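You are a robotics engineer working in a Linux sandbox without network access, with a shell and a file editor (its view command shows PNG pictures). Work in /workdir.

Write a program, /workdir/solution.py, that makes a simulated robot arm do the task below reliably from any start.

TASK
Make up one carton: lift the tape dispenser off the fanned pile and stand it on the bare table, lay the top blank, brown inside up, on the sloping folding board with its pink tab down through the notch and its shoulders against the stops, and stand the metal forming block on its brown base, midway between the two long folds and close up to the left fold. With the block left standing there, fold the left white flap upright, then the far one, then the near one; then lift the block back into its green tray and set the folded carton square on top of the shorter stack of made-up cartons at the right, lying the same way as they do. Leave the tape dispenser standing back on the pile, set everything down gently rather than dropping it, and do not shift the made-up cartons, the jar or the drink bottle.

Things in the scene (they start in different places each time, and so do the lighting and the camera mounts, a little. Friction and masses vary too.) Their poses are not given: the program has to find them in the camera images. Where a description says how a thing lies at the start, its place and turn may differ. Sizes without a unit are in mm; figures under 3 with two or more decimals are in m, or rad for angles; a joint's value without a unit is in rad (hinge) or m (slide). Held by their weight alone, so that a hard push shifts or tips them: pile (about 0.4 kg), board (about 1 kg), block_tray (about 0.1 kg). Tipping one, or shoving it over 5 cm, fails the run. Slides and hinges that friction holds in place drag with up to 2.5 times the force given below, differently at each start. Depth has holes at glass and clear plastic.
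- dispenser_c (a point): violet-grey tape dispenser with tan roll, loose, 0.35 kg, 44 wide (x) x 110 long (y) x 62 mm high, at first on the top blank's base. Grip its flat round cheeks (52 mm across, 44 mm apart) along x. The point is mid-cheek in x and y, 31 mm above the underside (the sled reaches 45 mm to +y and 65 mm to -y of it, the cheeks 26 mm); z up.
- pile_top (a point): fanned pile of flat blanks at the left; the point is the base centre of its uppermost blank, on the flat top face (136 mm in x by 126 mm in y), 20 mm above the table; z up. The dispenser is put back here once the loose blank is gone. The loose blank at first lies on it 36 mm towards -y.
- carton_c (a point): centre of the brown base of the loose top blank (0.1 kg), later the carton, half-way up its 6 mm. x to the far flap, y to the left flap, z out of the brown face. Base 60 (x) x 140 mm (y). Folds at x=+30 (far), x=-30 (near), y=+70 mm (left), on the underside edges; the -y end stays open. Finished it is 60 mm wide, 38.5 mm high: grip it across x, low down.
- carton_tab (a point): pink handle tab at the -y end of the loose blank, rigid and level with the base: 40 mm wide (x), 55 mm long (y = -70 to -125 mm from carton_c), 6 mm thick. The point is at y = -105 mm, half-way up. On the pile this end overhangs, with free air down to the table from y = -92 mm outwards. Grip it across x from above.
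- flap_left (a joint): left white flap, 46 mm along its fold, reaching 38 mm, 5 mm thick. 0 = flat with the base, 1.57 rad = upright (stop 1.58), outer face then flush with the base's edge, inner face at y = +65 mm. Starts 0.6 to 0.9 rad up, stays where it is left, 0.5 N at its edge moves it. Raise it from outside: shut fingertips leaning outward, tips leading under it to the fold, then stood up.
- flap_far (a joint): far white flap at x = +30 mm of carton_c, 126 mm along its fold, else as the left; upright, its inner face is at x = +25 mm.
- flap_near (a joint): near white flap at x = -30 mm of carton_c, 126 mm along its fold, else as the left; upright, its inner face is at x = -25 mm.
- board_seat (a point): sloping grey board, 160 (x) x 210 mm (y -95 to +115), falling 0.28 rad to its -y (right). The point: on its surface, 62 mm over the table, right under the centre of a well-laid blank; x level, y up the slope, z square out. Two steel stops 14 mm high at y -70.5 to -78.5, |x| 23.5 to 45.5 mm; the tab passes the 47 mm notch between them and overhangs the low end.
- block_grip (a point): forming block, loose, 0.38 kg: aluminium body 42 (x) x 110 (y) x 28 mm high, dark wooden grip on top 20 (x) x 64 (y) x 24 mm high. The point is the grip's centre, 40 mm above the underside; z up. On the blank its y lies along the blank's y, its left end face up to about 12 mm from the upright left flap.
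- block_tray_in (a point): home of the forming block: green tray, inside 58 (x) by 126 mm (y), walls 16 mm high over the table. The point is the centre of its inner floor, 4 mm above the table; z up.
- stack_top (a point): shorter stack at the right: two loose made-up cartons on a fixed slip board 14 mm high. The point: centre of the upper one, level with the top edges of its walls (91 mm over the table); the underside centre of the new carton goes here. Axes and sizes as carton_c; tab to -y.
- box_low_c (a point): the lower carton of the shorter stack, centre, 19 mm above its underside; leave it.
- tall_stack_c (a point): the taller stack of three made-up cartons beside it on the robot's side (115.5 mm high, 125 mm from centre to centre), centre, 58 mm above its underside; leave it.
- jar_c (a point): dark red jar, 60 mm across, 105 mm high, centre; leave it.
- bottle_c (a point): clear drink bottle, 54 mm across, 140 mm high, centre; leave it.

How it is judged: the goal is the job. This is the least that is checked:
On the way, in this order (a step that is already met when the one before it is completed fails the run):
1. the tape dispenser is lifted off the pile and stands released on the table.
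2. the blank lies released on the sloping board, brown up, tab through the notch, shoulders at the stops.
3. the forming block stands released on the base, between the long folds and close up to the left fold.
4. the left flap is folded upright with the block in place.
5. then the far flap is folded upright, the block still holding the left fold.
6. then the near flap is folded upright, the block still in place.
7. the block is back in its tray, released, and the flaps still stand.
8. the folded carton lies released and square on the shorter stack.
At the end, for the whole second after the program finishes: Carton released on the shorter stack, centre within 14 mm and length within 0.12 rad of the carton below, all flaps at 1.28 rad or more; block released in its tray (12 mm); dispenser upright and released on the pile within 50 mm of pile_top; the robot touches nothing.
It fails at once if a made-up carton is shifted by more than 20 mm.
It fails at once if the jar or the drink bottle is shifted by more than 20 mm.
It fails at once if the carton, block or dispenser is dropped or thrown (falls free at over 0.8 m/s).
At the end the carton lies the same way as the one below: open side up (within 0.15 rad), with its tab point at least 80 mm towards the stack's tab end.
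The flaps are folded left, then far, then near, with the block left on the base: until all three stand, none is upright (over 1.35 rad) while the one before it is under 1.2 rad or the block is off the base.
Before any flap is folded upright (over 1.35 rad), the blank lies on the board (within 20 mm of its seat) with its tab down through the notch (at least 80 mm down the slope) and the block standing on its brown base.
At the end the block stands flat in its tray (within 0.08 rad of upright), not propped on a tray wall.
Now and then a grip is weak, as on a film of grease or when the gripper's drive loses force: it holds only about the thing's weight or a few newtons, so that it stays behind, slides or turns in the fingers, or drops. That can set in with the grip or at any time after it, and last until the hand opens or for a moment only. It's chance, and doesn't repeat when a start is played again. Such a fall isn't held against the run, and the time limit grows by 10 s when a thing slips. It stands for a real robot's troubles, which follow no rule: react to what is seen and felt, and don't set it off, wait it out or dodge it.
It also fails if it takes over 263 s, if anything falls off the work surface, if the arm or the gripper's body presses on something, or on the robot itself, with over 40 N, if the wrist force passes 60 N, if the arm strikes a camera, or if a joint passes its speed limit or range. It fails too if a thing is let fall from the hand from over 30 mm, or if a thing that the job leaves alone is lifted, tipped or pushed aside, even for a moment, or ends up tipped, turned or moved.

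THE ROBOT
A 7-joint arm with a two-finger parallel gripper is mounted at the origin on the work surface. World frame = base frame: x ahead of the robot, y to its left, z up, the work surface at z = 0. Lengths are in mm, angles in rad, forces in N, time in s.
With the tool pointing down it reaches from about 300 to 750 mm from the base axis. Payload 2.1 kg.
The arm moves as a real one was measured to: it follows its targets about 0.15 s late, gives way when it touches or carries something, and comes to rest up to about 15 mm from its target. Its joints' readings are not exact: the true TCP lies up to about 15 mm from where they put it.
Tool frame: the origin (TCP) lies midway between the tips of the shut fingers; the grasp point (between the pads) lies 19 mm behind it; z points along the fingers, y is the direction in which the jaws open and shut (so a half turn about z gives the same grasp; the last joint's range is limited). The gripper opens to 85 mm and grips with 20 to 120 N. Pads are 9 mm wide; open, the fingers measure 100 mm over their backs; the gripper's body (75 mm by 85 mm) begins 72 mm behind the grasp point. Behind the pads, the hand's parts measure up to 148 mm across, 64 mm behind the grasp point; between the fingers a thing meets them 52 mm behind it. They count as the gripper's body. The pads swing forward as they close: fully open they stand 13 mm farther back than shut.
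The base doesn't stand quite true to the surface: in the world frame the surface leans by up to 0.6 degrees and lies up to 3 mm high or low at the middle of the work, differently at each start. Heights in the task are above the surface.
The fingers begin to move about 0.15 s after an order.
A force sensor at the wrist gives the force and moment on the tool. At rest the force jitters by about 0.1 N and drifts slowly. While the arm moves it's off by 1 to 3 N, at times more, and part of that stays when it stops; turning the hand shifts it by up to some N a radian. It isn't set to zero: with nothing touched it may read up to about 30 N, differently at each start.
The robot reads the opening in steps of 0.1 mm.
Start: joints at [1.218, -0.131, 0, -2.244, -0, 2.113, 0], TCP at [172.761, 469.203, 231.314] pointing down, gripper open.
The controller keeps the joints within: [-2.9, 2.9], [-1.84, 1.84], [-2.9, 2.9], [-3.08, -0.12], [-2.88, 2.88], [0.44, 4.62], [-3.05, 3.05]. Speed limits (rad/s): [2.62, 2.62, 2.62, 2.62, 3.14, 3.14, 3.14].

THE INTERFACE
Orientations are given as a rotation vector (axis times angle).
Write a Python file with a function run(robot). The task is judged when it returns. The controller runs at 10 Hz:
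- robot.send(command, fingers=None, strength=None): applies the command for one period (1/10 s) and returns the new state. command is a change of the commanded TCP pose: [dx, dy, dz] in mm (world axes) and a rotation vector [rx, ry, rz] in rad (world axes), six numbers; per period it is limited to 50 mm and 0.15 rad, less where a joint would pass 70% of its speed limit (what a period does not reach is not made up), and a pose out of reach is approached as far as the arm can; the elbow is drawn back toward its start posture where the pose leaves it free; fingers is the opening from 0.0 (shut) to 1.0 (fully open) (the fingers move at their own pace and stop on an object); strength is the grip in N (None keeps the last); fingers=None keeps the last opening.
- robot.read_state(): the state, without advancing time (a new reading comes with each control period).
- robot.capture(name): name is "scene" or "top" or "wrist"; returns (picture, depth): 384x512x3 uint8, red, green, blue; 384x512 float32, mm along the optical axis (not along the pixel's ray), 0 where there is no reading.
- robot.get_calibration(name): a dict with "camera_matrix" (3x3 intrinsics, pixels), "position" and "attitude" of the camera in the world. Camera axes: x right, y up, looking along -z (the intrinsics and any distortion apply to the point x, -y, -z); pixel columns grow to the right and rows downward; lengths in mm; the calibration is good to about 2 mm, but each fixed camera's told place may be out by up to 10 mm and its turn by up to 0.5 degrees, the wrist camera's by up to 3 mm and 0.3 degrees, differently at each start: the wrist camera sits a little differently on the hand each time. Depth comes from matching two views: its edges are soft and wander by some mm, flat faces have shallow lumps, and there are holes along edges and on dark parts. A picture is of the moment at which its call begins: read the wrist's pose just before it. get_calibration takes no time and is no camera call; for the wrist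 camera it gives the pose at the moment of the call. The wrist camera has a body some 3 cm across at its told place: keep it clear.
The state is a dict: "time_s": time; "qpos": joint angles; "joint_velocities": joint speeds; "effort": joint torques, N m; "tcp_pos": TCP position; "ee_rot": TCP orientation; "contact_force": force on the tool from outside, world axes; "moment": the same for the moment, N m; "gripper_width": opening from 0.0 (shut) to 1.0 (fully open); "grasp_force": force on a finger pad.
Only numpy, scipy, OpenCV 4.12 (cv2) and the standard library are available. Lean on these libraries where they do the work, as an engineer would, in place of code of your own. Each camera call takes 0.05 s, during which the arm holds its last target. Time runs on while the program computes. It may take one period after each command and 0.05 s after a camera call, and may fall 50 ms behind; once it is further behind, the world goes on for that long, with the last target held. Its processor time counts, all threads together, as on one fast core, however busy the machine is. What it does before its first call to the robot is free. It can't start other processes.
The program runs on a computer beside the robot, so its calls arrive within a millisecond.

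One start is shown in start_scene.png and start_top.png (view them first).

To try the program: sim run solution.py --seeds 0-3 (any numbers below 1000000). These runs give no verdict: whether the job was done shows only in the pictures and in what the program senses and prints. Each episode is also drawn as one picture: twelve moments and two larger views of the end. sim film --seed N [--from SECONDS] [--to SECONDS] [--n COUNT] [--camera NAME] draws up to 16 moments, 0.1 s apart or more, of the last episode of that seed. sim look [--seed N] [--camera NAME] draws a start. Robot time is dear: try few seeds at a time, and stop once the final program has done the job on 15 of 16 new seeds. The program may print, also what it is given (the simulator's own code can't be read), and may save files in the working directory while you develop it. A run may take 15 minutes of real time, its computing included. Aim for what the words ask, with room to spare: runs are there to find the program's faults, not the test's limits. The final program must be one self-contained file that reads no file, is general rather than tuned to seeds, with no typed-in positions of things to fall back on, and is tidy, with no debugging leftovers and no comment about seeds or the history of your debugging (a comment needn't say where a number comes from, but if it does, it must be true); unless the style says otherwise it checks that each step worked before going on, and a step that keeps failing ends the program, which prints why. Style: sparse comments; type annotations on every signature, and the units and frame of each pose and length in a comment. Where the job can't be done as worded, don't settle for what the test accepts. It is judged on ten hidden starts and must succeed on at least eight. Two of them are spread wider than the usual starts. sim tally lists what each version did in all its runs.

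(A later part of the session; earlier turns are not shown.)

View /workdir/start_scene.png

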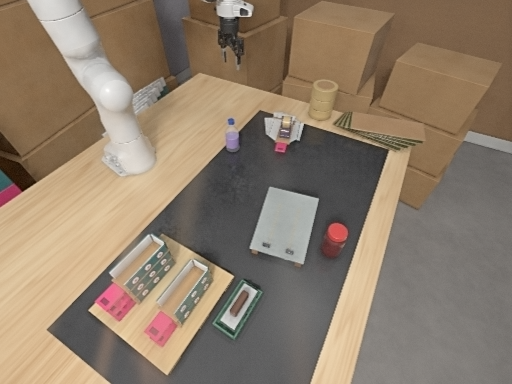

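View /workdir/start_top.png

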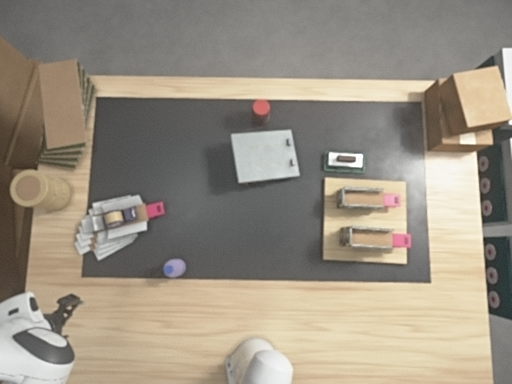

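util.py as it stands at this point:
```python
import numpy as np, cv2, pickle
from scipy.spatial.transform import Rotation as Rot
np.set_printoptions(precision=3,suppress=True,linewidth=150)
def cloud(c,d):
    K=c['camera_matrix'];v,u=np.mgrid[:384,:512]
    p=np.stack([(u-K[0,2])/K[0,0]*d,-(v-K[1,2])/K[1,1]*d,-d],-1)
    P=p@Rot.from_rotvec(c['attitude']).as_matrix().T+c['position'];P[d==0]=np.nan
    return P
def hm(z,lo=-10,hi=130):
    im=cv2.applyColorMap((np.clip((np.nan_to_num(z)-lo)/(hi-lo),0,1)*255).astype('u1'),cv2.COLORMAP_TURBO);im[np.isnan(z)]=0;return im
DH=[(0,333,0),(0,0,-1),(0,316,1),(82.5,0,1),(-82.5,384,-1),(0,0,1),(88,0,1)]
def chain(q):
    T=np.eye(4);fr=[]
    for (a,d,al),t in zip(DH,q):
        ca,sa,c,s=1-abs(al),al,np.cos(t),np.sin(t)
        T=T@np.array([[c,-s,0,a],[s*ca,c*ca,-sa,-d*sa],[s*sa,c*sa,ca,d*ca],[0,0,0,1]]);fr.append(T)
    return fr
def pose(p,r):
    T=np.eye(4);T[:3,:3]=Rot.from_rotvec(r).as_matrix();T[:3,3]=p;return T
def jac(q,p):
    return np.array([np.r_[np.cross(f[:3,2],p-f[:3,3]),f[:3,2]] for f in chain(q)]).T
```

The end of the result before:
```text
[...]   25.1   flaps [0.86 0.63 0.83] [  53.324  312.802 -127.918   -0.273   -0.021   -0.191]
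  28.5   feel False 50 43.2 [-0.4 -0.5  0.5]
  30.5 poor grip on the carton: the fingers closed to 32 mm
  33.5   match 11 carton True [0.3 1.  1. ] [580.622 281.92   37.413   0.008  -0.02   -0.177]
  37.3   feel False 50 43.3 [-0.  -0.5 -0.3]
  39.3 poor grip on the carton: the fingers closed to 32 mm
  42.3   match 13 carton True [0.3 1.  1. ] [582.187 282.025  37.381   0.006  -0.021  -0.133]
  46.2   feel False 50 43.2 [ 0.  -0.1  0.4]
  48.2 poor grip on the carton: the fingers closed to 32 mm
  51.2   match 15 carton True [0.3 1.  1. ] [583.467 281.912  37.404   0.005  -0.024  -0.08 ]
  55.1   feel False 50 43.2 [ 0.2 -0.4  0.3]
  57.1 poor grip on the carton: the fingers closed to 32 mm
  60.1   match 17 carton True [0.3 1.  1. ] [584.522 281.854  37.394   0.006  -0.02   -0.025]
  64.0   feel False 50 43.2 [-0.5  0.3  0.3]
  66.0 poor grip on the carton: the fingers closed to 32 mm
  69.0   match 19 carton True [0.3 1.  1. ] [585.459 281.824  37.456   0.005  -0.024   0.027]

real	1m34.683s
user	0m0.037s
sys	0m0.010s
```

```bash
cd /workdir; cat > lg.py <<'E'
from util import *
import sys,solution as S
LOG,CAPS,_=pickle.load(open(f'data/r{sys.argv[1]}.pkl','rb'))
for a,b in zip(sys.argv[2::2],sys.argv[3::2]):
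  for s,T,trim,n in LOG:
    if float(a)<=s['time_s']<=float(b):
        e=S.gap(pose(s['tcp_pos'],s['ee_rot']),T)
        print(f"{s['time_s']:.1f}",n[:4],*s['tcp_pos'].round(1),'|',*e[:3].round(1),'|',*(e[3:]*1000).round().astype(int),'|F',*s['contact_force'].round(1),'|M',*s['moment'].round(2),'|',round(s['gripper_width']*85,1),round(s['grasp_force']))
E
cat > cp.py <<'E'
from util import *
import sys
LOG,CAPS,_=pickle.load(open(f'data/r{sys.argv[1]}.pkl','rb'))
ims=[cv2.putText(CAPS[int(k)][2][...,::-1].copy(),f"{k} t={CAPS[int(k)][0]['time_s']:.1f}",(5,20),0,.6,(0,255,255),2) for k in sys.argv[2:]]
while len(ims)%3: ims.append(ims[0]*0)
cv2.imwrite('m.png',np.vstack([np.hstack(ims[i:i+3]) for i in range(0,len(ims),3)]))
E
python3 lg.py 0 6 10.6 13.8 18.8 28.3 31; python3 cp.py 0 3 4 5 8 9 10; sim film --seed 0 --from 29.6 --to 30.7 --n 6 --camera wrist
```

View /workdir/m.png

```text
6.1 sett 581.4 300.5 106.9 | -1.2 -1.6 -2.1 | -7 2 9 |F 2.2 5.5 -8.6 |M 0.1 -0.1 -0.05 | 60.0 0
6.2 sett 582.9 299.1 107.2 | 0.3 -3.0 -1.8 | -5 1 2 |F 2.1 5.4 -8.5 |M 0.08 -0.12 -0.05 | 60.0 0
6.3 sett 583.9 298.4 108.0 | 1.3 -3.7 -1.1 | -3 0 -4 |F 2.1 4.9 -8.5 |M 0.07 -0.12 -0.05 | 60.0 0
6.4 sett 584.0 299.0 109.0 | 1.4 -3.1 -0.0 | 0 -1 -7 |F 2.4 5.1 -8.4 |M 0.07 -0.12 -0.06 | 60.0 0
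6.5 pick 583.5 300.5 109.8 | 0.9 -1.5 0.8 | 2 -1 -7 |F 2.2 5.3 -8.5 |M 0.08 -0.1 -0.05 | 60.0 0
6.6 pick 582.8 302.0 110.0 | 0.2 -0.1 1.0 | 3 -1 -7 |F 2.2 5.5 -8.6 |M 0.09 -0.1 -0.05 | 60.0 0
6.7 feel 582.5 302.0 109.8 | 0.2 0.5 1.0 | 4 0 -8 |F 2.6 5.5 -8.0 |M 0.09 -0.12 -0.06 | 60.0 0
6.8 feel 580.9 301.7 107.6 | -1.5 0.1 3.4 | 4 3 -8 |F 2.3 5.0 -8.1 |M 0.08 -0.1 -0.06 | 60.0 0
6.9 feel 579.2 301.4 103.0 | -3.4 -0.3 3.3 | 4 6 -7 |F 1.8 5.5 -7.8 |M 0.07 -0.1 -0.06 | 60.0 0
7.0 feel 578.7 301.6 97.4 | -4.0 -0.2 2.2 | 5 6 -7 |F 2.1 5.1 -8.2 |M 0.07 -0.1 -0.05 | 60.0 0
7.1 feel 579.1 302.0 92.1 | -3.8 0.2 1.4 | 5 6 -5 |F 2.1 5.7 -8.2 |M 0.08 -0.11 -0.05 | 60.0 0
7.2 feel 579.7 302.4 87.2 | -3.3 0.5 1.1 | 5 5 -4 |F 2.1 5.5 -8.4 |M 0.08 -0.12 -0.05 | 60.0 0
7.3 feel 580.3 302.6 82.8 | -2.8 0.6 1.2 | 3 3 -1 |F 2.4 5.3 -8.4 |M 0.08 -0.11 -0.05 | 60.0 0
7.4 feel 580.9 302.5 78.6 | -2.3 0.4 1.6 | 0 1 2 |F 2.0 5.6 -8.2 |M 0.09 -0.11 -0.06 | 60.0 0
7.5 feel 581.5 302.3 74.4 | -1.9 0.2 2.0 | -1 -1 4 |F 2.1 5.7 -8.4 |M 0.1 -0.1 -0.06 | 60.0 0
7.6 feel 581.9 302.2 70.1 | -1.6 -0.0 2.2 | -2 -1 4 |F 2.1 5.5 -8.6 |M 0.09 -0.11 -0.06 | 60.0 0
7.7 feel 582.4 301.7 65.6 | -1.2 -0.6 2.2 | -1 -1 3 |F 2.1 5.7 -8.5 |M 0.09 -0.1 -0.06 | 60.0 0
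7.8 sett 583.0 301.0 61.1 | -0.7 -1.3 2.3 | -1 -1 1 |F 2.5 5.5 -8.7 |M 0.08 -0.11 -0.05 | 60.0 0
7.9 sett 583.2 300.4 57.9 | -0.6 -1.9 -0.9 | 0 1 0 |F 2.1 5.5 -8.8 |M 0.06 -0.09 -0.06 | 60.0 0
8.0 sett 584.4 301.1 58.2 | 0.7 -1.2 -0.7 | 1 0 0 |F 2.1 5.0 -8.6 |M 0.07 -0.1 -0.05 | 60.0 0
8.1 sett 586.2 302.8 60.0 | 2.5 0.4 1.1 | 4 -4 1 |F 2.3 5.3 -8.1 |M 0.08 -0.11 -0.05 | 60.0 0
8.2 sett 587.0 304.1 61.1 | 3.2 1.8 2.2 | 5 -6 2 |F 2.0 5.5 -8.0 |M 0.09 -0.11 -0.05 | 60.0 0
8.3 sett 586.8 304.7 61.1 | 3.0 2.4 2.3 | 6 -6 2 |F 2.0 5.2 -8.2 |M 0.08 -0.08 -0.04 | 60.0 0
8.4 sett 586.6 305.0 61.1 | 2.9 2.6 2.2 | 6 -6 3 |F 2.0 5.2 -8.2 |M 0.07 -0.09 -0.05 | 60.0 0
8.5 sett 586.4 305.0 61.0 | 2.6 2.7 2.2 | 6 -5 3 |F 2.2 5.6 -8.3 |M 0.08 -0.11 -0.05 | 60.0 0
8.6 sett 585.3 304.6 60.6 | 1.6 2.3 1.8 | 4 -2 2 |F 2.2 4.9 -8.7 |M 0.08 -0.11 -0.05 | 60.0 0
8.7 sett 584.2 304.1 60.1 | 0.5 1.7 1.3 | 2 2 1 |F 2.2 5.0 -8.2 |M 0.08 -0.1 -0.05 | 60.0 0
8.8 sett 583.8 303.5 59.6 | 0.0 1.2 0.8 | -1 2 2 |F 2.4 5.4 -8.5 |M 0.09 -0.11 -0.06 | 60.0 0
8.9 sett 583.1 302.6 58.8 | -0.6 0.3 -0.1 | -4 2 4 |F 2.2 5.2 -8.3 |M 0.09 -0.12 -0.05 | 60.0 0
9.0 sett 582.3 301.8 57.8 | -1.5 -0.5 -1.0 | -7 4 4 |F 2.1 5.2 -8.2 |M 0.08 -0.11 -0.05 | 60.0 0
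9.1 sett 581.5 301.4 57.0 | -2.3 -0.9 -1.8 | -7 5 3 |F 1.9 5.1 -8.6 |M 0.09 -0.1 -0.06 | 60.0 0
9.2 pick 581.7 301.4 56.7 | -2.1 -1.0 -2.1 | -7 4 2 |F 1.9 5.1 -8.5 |M 0.1 -0.1 -0.05 | 60.0 0
9.3 pick 582.2 301.2 56.8 | -1.6 -1.1 -2.1 | -6 2 2 |F 2.2 5.1 -8.5 |M 0.1 -0.12 -0.06 | 54.0 0
9.4 pick 582.7 301.1 57.5 | -1.1 -1.2 -1.3 | -5 1 1 |F 3.7 6.0 -10.2 |M 0.29 -0.65 -0.04 | 41.9 83
9.5 pick 582.5 300.8 57.3 | -1.3 -1.5 -1.6 | -5 1 1 |F 2.4 5.2 -6.1 |M 0.06 -0.01 -0.06 | 41.9 83
9.6 move 582.5 300.8 57.3 | -1.2 -1.5 -1.5 | -5 1 1 |F 2.5 5.2 -8.0 |M 0.06 -0.0 -0.05 | 41.9 84
9.7 move 583.0 300.7 58.0 | -0.8 -1.6 -1.4 | -4 -1 1 |F 2.4 5.4 -13.3 |M 0.14 -0.14 -0.05 | 41.9 83
9.8 move 584.3 300.5 60.6 | 0.6 -1.8 -0.3 | -2 -4 -1 |F 2.0 5.0 -13.1 |M 0.06 -0.06 -0.05 | 41.9 83
9.9 move 586.5 301.0 65.3 | 2.9 -1.2 1.2 | 2 -9 -2 |F 2.1 5.4 -12.9 |M 0.07 -0.11 -0.05 | 41.9 83
10.0 move 587.6 301.8 70.3 | 4.1 -0.4 2.2 | 4 -9 -3 |F 1.9 5.6 -13.2 |M 0.07 -0.1 -0.06 | 41.9 83
10.1 move 587.7 302.8 74.8 | 4.4 0.6 2.4 | 4 -7 -2 |F 2.5 5.3 -12.4 |M 0.09 -0.1 -0.05 | 41.9 83
10.2 move 587.1 303.5 78.1 | 3.8 1.5 2.2 | 4 -5 -1 |F 2.0 5.6 -12.5 |M 0.09 -0.11 -0.06 | 41.9 83
10.3 move 586.0 303.7 79.9 | 2.8 1.7 2.1 | 3 -3 0 |F 2.2 5.1 -12.4 |M 0.08 -0.09 -0.05 | 41.9 83
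10.4 move 585.1 303.7 80.5 | 2.0 1.7 1.8 | 2 0 1 |F 1.9 5.4 -12.4 |M 0.07 -0.07 -0.05 | 41.9 83
10.5 sett 584.4 303.5 79.9 | 1.2 1.5 1.0 | 2 1 1 |F 2.4 5.4 -12.3 |M 0.1 -0.14 -0.05 | 41.9 83
13.9 sett 403.7 379.6 48.5 | -0.1 -2.9 -2.6 | -2 0 -4 |F 1.8 5.5 -12.6 |M 0.18 -0.15 -0.05 | 41.9 83
14.0 sett 404.0 380.3 49.0 | 0.2 -2.2 -2.2 | 0 0 -6 |F 1.2 5.2 -12.7 |M 0.14 -0.09 -0.06 | 41.9 83
14.1 sett 405.5 382.3 50.6 | 1.7 -0.3 -0.5 | 4 -3 -6 |F 1.9 5.7 -12.7 |M 0.13 -0.11 -0.05 | 41.9 83
14.2 sett 407.3 384.9 52.9 | 3.5 2.3 1.7 | 8 -7 -5 |F 2.2 5.8 -12.5 |M 0.18 -0.16 -0.06 | 41.9 83
14.3 put 407.3 386.2 54.1 | 3.5 3.6 3.0 | 7 -6 -4 |F 2.0 5.4 -12.7 |M 0.16 -0.13 -0.06 | 41.9 83
14.4 put 406.6 386.4 54.4 | 2.7 3.8 3.2 | 5 -4 -2 |F 1.9 5.4 -12.8 |M 0.16 -0.11 -0.05 | 41.9 83
14.5 move 406.4 386.0 54.2 | 2.5 3.5 3.1 | 3 -3 -2 |F 2.0 5.4 -12.5 |M 0.14 -0.12 -0.06 | 41.9 83
14.6 move 406.2 385.7 54.1 | 2.4 3.2 3.0 | 2 -3 -3 |F 1.9 5.0 -12.9 |M 0.11 -0.09 -0.05 | 41.9 83
14.7 move 405.8 385.2 53.6 | 1.9 2.7 2.5 | 1 -2 -3 |F 2.1 5.6 -12.3 |M 0.21 -0.17 -0.05 | 41.9 83
14.8 move 403.9 382.8 51.6 | -0.1 0.4 0.4 | -3 2 -3 |F 2.1 5.7 -12.2 |M 0.16 -0.13 -0.05 | 41.9 83
14.9 move 402.4 380.6 49.3 | -1.6 -1.8 -1.8 | -5 5 -3 |F 1.6 4.9 -13.3 |M 0.13 -0.11 -0.06 | 41.9 83
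15.0 feel 402.2 379.9 48.4 | -1.7 -2.5 -2.8 | -4 4 -2 |F 1.7 5.2 -12.7 |M 0.15 -0.13 -0.06 | 41.9 83
15.1 feel 402.2 379.7 47.8 | -1.9 -2.8 0.4 | -3 3 -1 |F 2.0 5.5 -12.3 |M 0.15 -0.15 -0.05 | 41.9 83
15.2 feel 401.5 379.8 46.1 | -2.6 -2.7 2.5 | -3 2 0 |F 1.7 5.0 -12.3 |M 0.13 -0.11 -0.05 | 41.9 83
15.3 feel 401.0 380.8 43.2 | -3.2 -1.7 3.3 | -2 1 2 |F 1.7 5.3 -12.7 |M 0.16 -0.13 -0.05 | 41.9 83
15.4 sett 400.7 381.6 39.2 | -3.6 -1.0 3.0 | -2 0 4 |F 1.8 5.2 -12.5 |M 0.17 -0.11 -0.05 | 41.9 83
15.5 sett 400.9 382.0 35.7 | -3.4 -0.6 -0.5 | -2 -1 4 |F 1.6 5.2 -13.2 |M 0.16 -0.08 -0.05 | 41.9 83
15.6 sett 402.3 382.3 34.6 | -1.9 -0.3 -1.5 | -2 -1 3 |F 2.0 5.2 -13.1 |M 0.15 -0.08 -0.06 | 41.9 83
15.7 sett 404.6 382.6 35.4 | 0.3 0.1 -0.8 | 0 -4 1 |F 2.4 5.5 -12.4 |M 0.16 -0.12 -0.06 | 41.9 83
15.8 sett 406.7 383.2 36.7 | 2.5 0.7 0.5 | 1 -6 0 |F 1.9 5.3 -12.6 |M 0.15 -0.12 -0.05 | 41.9 83
15.9 sett 408.0 383.9 37.6 | 3.8 1.3 1.5 | 4 -8 -1 |F 2.1 5.7 -12.8 |M 0.15 -0.12 -0.05 | 41.9 83
16.0 sett 408.3 384.4 38.0 | 4.0 1.8 1.9 | 6 -7 -3 |F 2.0 5.6 -12.4 |M 0.16 -0.14 -0.06 | 41.9 83
16.1 sett 407.4 383.9 37.8 | 3.2 1.3 1.6 | 4 -3 -4 |F 1.9 5.3 -12.6 |M 0.14 -0.11 -0.06 | 41.9 83
16.2 sett 406.6 383.1 37.4 | 2.3 0.6 1.2 | 2 0 -4 |F 2.0 5.1 -12.9 |M 0.15 -0.11 -0.05 | 41.9 83
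16.3 sett 406.2 382.7 37.2 | 1.9 0.2 1.0 | 1 1 -3 |F 1.9 5.1 -12.6 |M 0.14 -0.11 -0.05 | 41.9 83
16.4 sett 405.6 382.6 36.9 | 1.4 0.0 0.7 | 0 2 -2 |F 2.0 5.2 -12.5 |M 0.15 -0.16 -0.05 | 41.9 83
16.5 sett 404.1 382.4 36.1 | -0.1 -0.2 -0.1 | -1 3 0 |F 2.3 5.6 -12.7 |M 0.15 -0.15 -0.06 | 41.9 83
16.6 feel 402.2 382.2 35.1 | -2.1 -0.3 -1.1 | -3 5 2 |F 2.0 5.5 -12.8 |M 0.17 -0.14 -0.05 | 41.9 83
16.7 feel 400.4 382.0 34.0 | -3.8 -0.6 -1.3 | -4 7 4 |F 1.7 5.7 -12.7 |M 0.17 -0.12 -0.05 | 41.9 83
16.8 feel 399.7 381.8 33.0 | -4.5 -0.8 -1.4 | -3 5 4 |F 1.7 5.4 -12.9 |M 0.16 -0.11 -0.06 | 41.9 83
16.9 feel 400.3 381.6 32.6 | -4.0 -1.0 -0.9 | -3 3 4 |F 2.2 5.2 -12.8 |M 0.15 -0.13 -0.05 | 41.9 83
17.0 feel 401.4 381.6 32.4 | -3.0 -1.0 -0.2 | -1 1 3 |F 2.1 5.0 -12.6 |M 0.15 -0.13 -0.05 | 41.9 83
17.1 feel 402.3 381.4 32.1 | -2.0 -1.2 0.4 | -1 0 2 |F 1.9 5.4 -12.2 |M 0.14 -0.11 -0.06 | 41.9 83
17.2 feel 403.4 381.6 31.6 | -1.0 -1.0 0.9 | -1 -1 1 |F 2.0 5.3 -12.8 |M 0.15 -0.12 -0.05 | 41.9 83
17.3 feel 404.3 382.0 31.1 | -0.0 -0.6 1.2 | 0 -2 0 |F 0.5 4.4 -9.6 |M 0.08 0.26 -0.0 | 41.9 83
17.4 feel 404.8 382.4 31.1 | 0.4 -0.3 2.1 | 0 -2 0 |F 0.9 4.1 -9.3 |M 0.0 0.23 -0.01 | 41.9 83
17.5 feel 404.9 382.4 31.1 | 0.5 -0.2 3.0 | 0 -2 0 |F 0.8 3.9 -9.0 |M -0.02 0.22 -0.0 | 41.9 83
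17.6 feel 404.9 382.4 31.0 | 0.5 -0.2 3.8 | 0 -2 0 |F 0.3 3.7 -7.8 |M -0.09 0.32 0.0 | 41.9 83
17.7 feel 404.9 382.3 30.9 | 0.5 -0.3 4.7 | 0 -2 0 |F -0.3 3.0 -6.3 |M -0.16 0.46 0.02 | 41.9 84
17.8 feel 404.9 382.3 30.9 | 0.6 -0.3 -0.1 | 0 -2 0 |F -0.7 2.8 -4.9 |M -0.22 0.6 0.02 | 41.9 84
17.9 put 404.9 382.3 30.9 | 0.6 -0.3 -0.1 | 0 -2 0 |F -0.7 2.8 -4.9 |M -0.24 0.6 0.02 | 41.9 84
18.0 let_ 404.9 382.3 30.9 | 0.6 -0.3 -0.1 | 0 -2 0 |F -0.7 2.8 -4.7 |M -0.22 0.6 0.02 | 41.9 84
18.1 let_ 405.1 382.5 30.4 | 0.7 -0.2 -0.5 | 0 -2 0 |F 1.6 5.2 -8.4 |M 0.11 -0.11 -0.05 | 47.8 0
18.2 let_ 405.9 382.9 28.9 | 1.6 0.3 -2.1 | 1 -3 0 |F 1.5 5.1 -8.8 |M 0.12 -0.11 -0.05 | 59.8 0
18.3 let_ 406.5 383.2 27.8 | 2.1 0.6 -3.1 | 2 -4 -1 |F 2.0 5.1 -8.5 |M 0.11 -0.12 -0.05 | 60.0 0
18.4 let_ 406.8 383.5 27.7 | 2.4 0.9 -3.3 | 2 -4 -1 |F 2.0 5.1 -8.4 |M 0.11 -0.11 -0.05 | 60.0 0
18.5 move 407.0 383.7 27.8 | 2.6 1.1 -3.1 | 2 -4 -1 |F 2.0 5.2 -8.3 |M 0.11 -0.11 -0.05 | 60.0 0
18.6 move 407.1 383.9 28.0 | 2.8 1.2 -3.8 | 2 -4 -1 |F 1.8 5.2 -8.5 |M 0.1 -0.11 -0.05 | 60.0 0
18.7 move 407.4 384.1 29.4 | 3.1 1.5 -5.1 | 3 -5 -1 |F 2.1 5.5 -8.9 |M 0.12 -0.12 -0.06 | 60.0 0
28.3 feel 554.1 178.1 43.0 | -1.1 -0.0 1.8 | 0 0 -2 |F 1.8 5.4 -9.2 |M 0.33 -0.17 -0.05 | 58.0 0
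28.4 feel 554.4 177.5 38.8 | -0.8 0.0 2.1 | 0 0 -2 |F 1.7 5.0 -8.9 |M 0.33 -0.18 -0.05 | 58.0 0
28.5 feel 554.7 177.0 34.4 | -0.5 0.1 2.3 | 0 0 -2 |F 1.7 4.9 -9.1 |M 0.32 -0.17 -0.05 | 58.0 0
28.6 sett 554.9 176.4 29.9 | -0.2 0.1 2.3 | 0 0 -2 |F 2.1 5.2 -9.7 |M 0.33 -0.18 -0.05 | 58.0 0
28.7 sett 554.9 176.1 26.7 | -0.2 -0.2 -1.0 | 0 0 -1 |F 2.0 5.5 -9.7 |M 0.33 -0.18 -0.05 | 58.0 0
28.8 sett 555.0 176.1 26.0 | -0.1 -0.2 -1.6 | 0 0 -1 |F 2.0 5.5 -8.9 |M 0.34 -0.17 -0.06 | 58.0 0
28.9 sett 555.2 176.1 26.1 | 0.0 -0.2 -1.6 | 0 -1 -1 |F 1.9 5.5 -9.0 |M 0.34 -0.17 -0.05 | 58.0 0
29.0 sett 555.2 176.1 26.1 | 0.1 -0.2 -1.5 | 0 -1 -1 |F 2.0 5.4 -9.2 |M 0.33 -0.16 -0.05 | 58.0 0
29.1 sett 555.8 176.3 26.5 | 0.7 0.0 -1.1 | 0 -2 -1 |F 1.9 5.2 -9.1 |M 0.32 -0.16 -0.05 | 58.0 0
29.2 sett 556.8 176.8 27.3 | 1.7 0.4 -0.3 | 1 -4 -1 |F 2.0 4.9 -9.3 |M 0.32 -0.17 -0.05 | 58.0 0
29.3 sett 557.6 177.1 28.4 | 2.5 0.8 0.7 | 2 -6 -1 |F 1.5 5.2 -9.2 |M 0.32 -0.11 -0.05 | 58.0 0
29.4 sett 558.1 177.3 29.5 | 3.0 1.0 1.9 | 3 -7 -1 |F 1.8 5.1 -9.0 |M 0.33 -0.13 -0.05 | 58.0 0
29.5 sett 558.1 177.3 30.3 | 3.0 1.0 2.7 | 2 -7 -1 |F 1.8 5.5 -9.3 |M 0.32 -0.15 -0.05 | 58.0 0
29.6 sett 557.8 177.1 30.5 | 2.7 0.8 2.8 | 2 -6 -1 |F 1.9 5.6 -9.6 |M 0.33 -0.17 -0.05 | 58.0 0
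29.7 sett 557.1 176.7 30.3 | 2.0 0.4 2.6 | 1 -4 -1 |F 2.2 5.3 -9.6 |M 0.32 -0.17 -0.05 | 58.0 0
29.8 sett 556.5 176.4 30.1 | 1.4 0.1 2.5 | 0 -2 -2 |F 2.0 5.7 -9.2 |M 0.32 -0.16 -0.05 | 58.0 0
29.9 sett 556.2 176.3 29.9 | 1.1 -0.1 2.3 | -1 -1 -2 |F 2.2 5.6 -9.4 |M 0.34 -0.18 -0.05 | 58.0 0
30.0 pick 555.3 175.9 29.3 | 0.2 -0.4 1.6 | -1 0 -2 |F 2.2 5.4 -9.4 |M 0.33 -0.18 -0.05 | 58.0 0
30.1 pick 554.4 175.5 28.6 | -0.7 -0.8 1.0 | -2 2 -2 |F 1.9 5.0 -9.4 |M 0.33 -0.17 -0.05 | 52.1 0
30.2 pick 554.2 175.5 28.5 | -0.9 -0.8 0.9 | -2 2 -2 |F 0.8 4.6 -4.5 |M 0.01 0.27 -0.05 | 37.6 32
30.3 pick 554.6 175.6 29.4 | -0.5 -0.7 1.7 | -1 1 -2 |F 0.8 4.5 -3.9 |M -0.1 0.32 -0.04 | 32.2 109
30.4 pick 554.7 175.6 29.5 | -0.4 -0.7 1.9 | -1 1 -2 |F 1.0 4.6 -4.5 |M -0.02 0.24 -0.06 | 32.0 109
30.5 pick 554.7 175.6 29.5 | -0.4 -0.7 1.9 | -1 1 -2 |F 0.8 4.7 -4.5 |M -0.01 0.26 -0.05 | 31.9 109
30.6 let_ 554.7 175.6 29.5 | -0.4 -0.7 1.9 | -1 1 -2 |F 0.9 4.7 -4.4 |M -0.01 0.26 -0.04 | 31.9 109
30.7 let_ 554.5 175.6 29.3 | -0.6 -0.7 1.7 | -1 1 -2 |F 2.2 5.4 -9.5 |M 0.34 -0.25 -0.08 | 37.9 3
30.8 let_ 554.1 175.4 29.0 | -1.0 -0.9 1.3 | -2 2 -2 |F 1.9 5.3 -8.9 |M 0.33 -0.16 -0.05 | 52.7 0
30.9 let_ 554.1 175.4 28.9 | -1.0 -0.9 1.3 | -2 2 -2 |F 2.0 5.3 -9.0 |M 0.32 -0.17 -0.04 | 58.0 0
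picture: /workdir/pics/part_0_0.png
```

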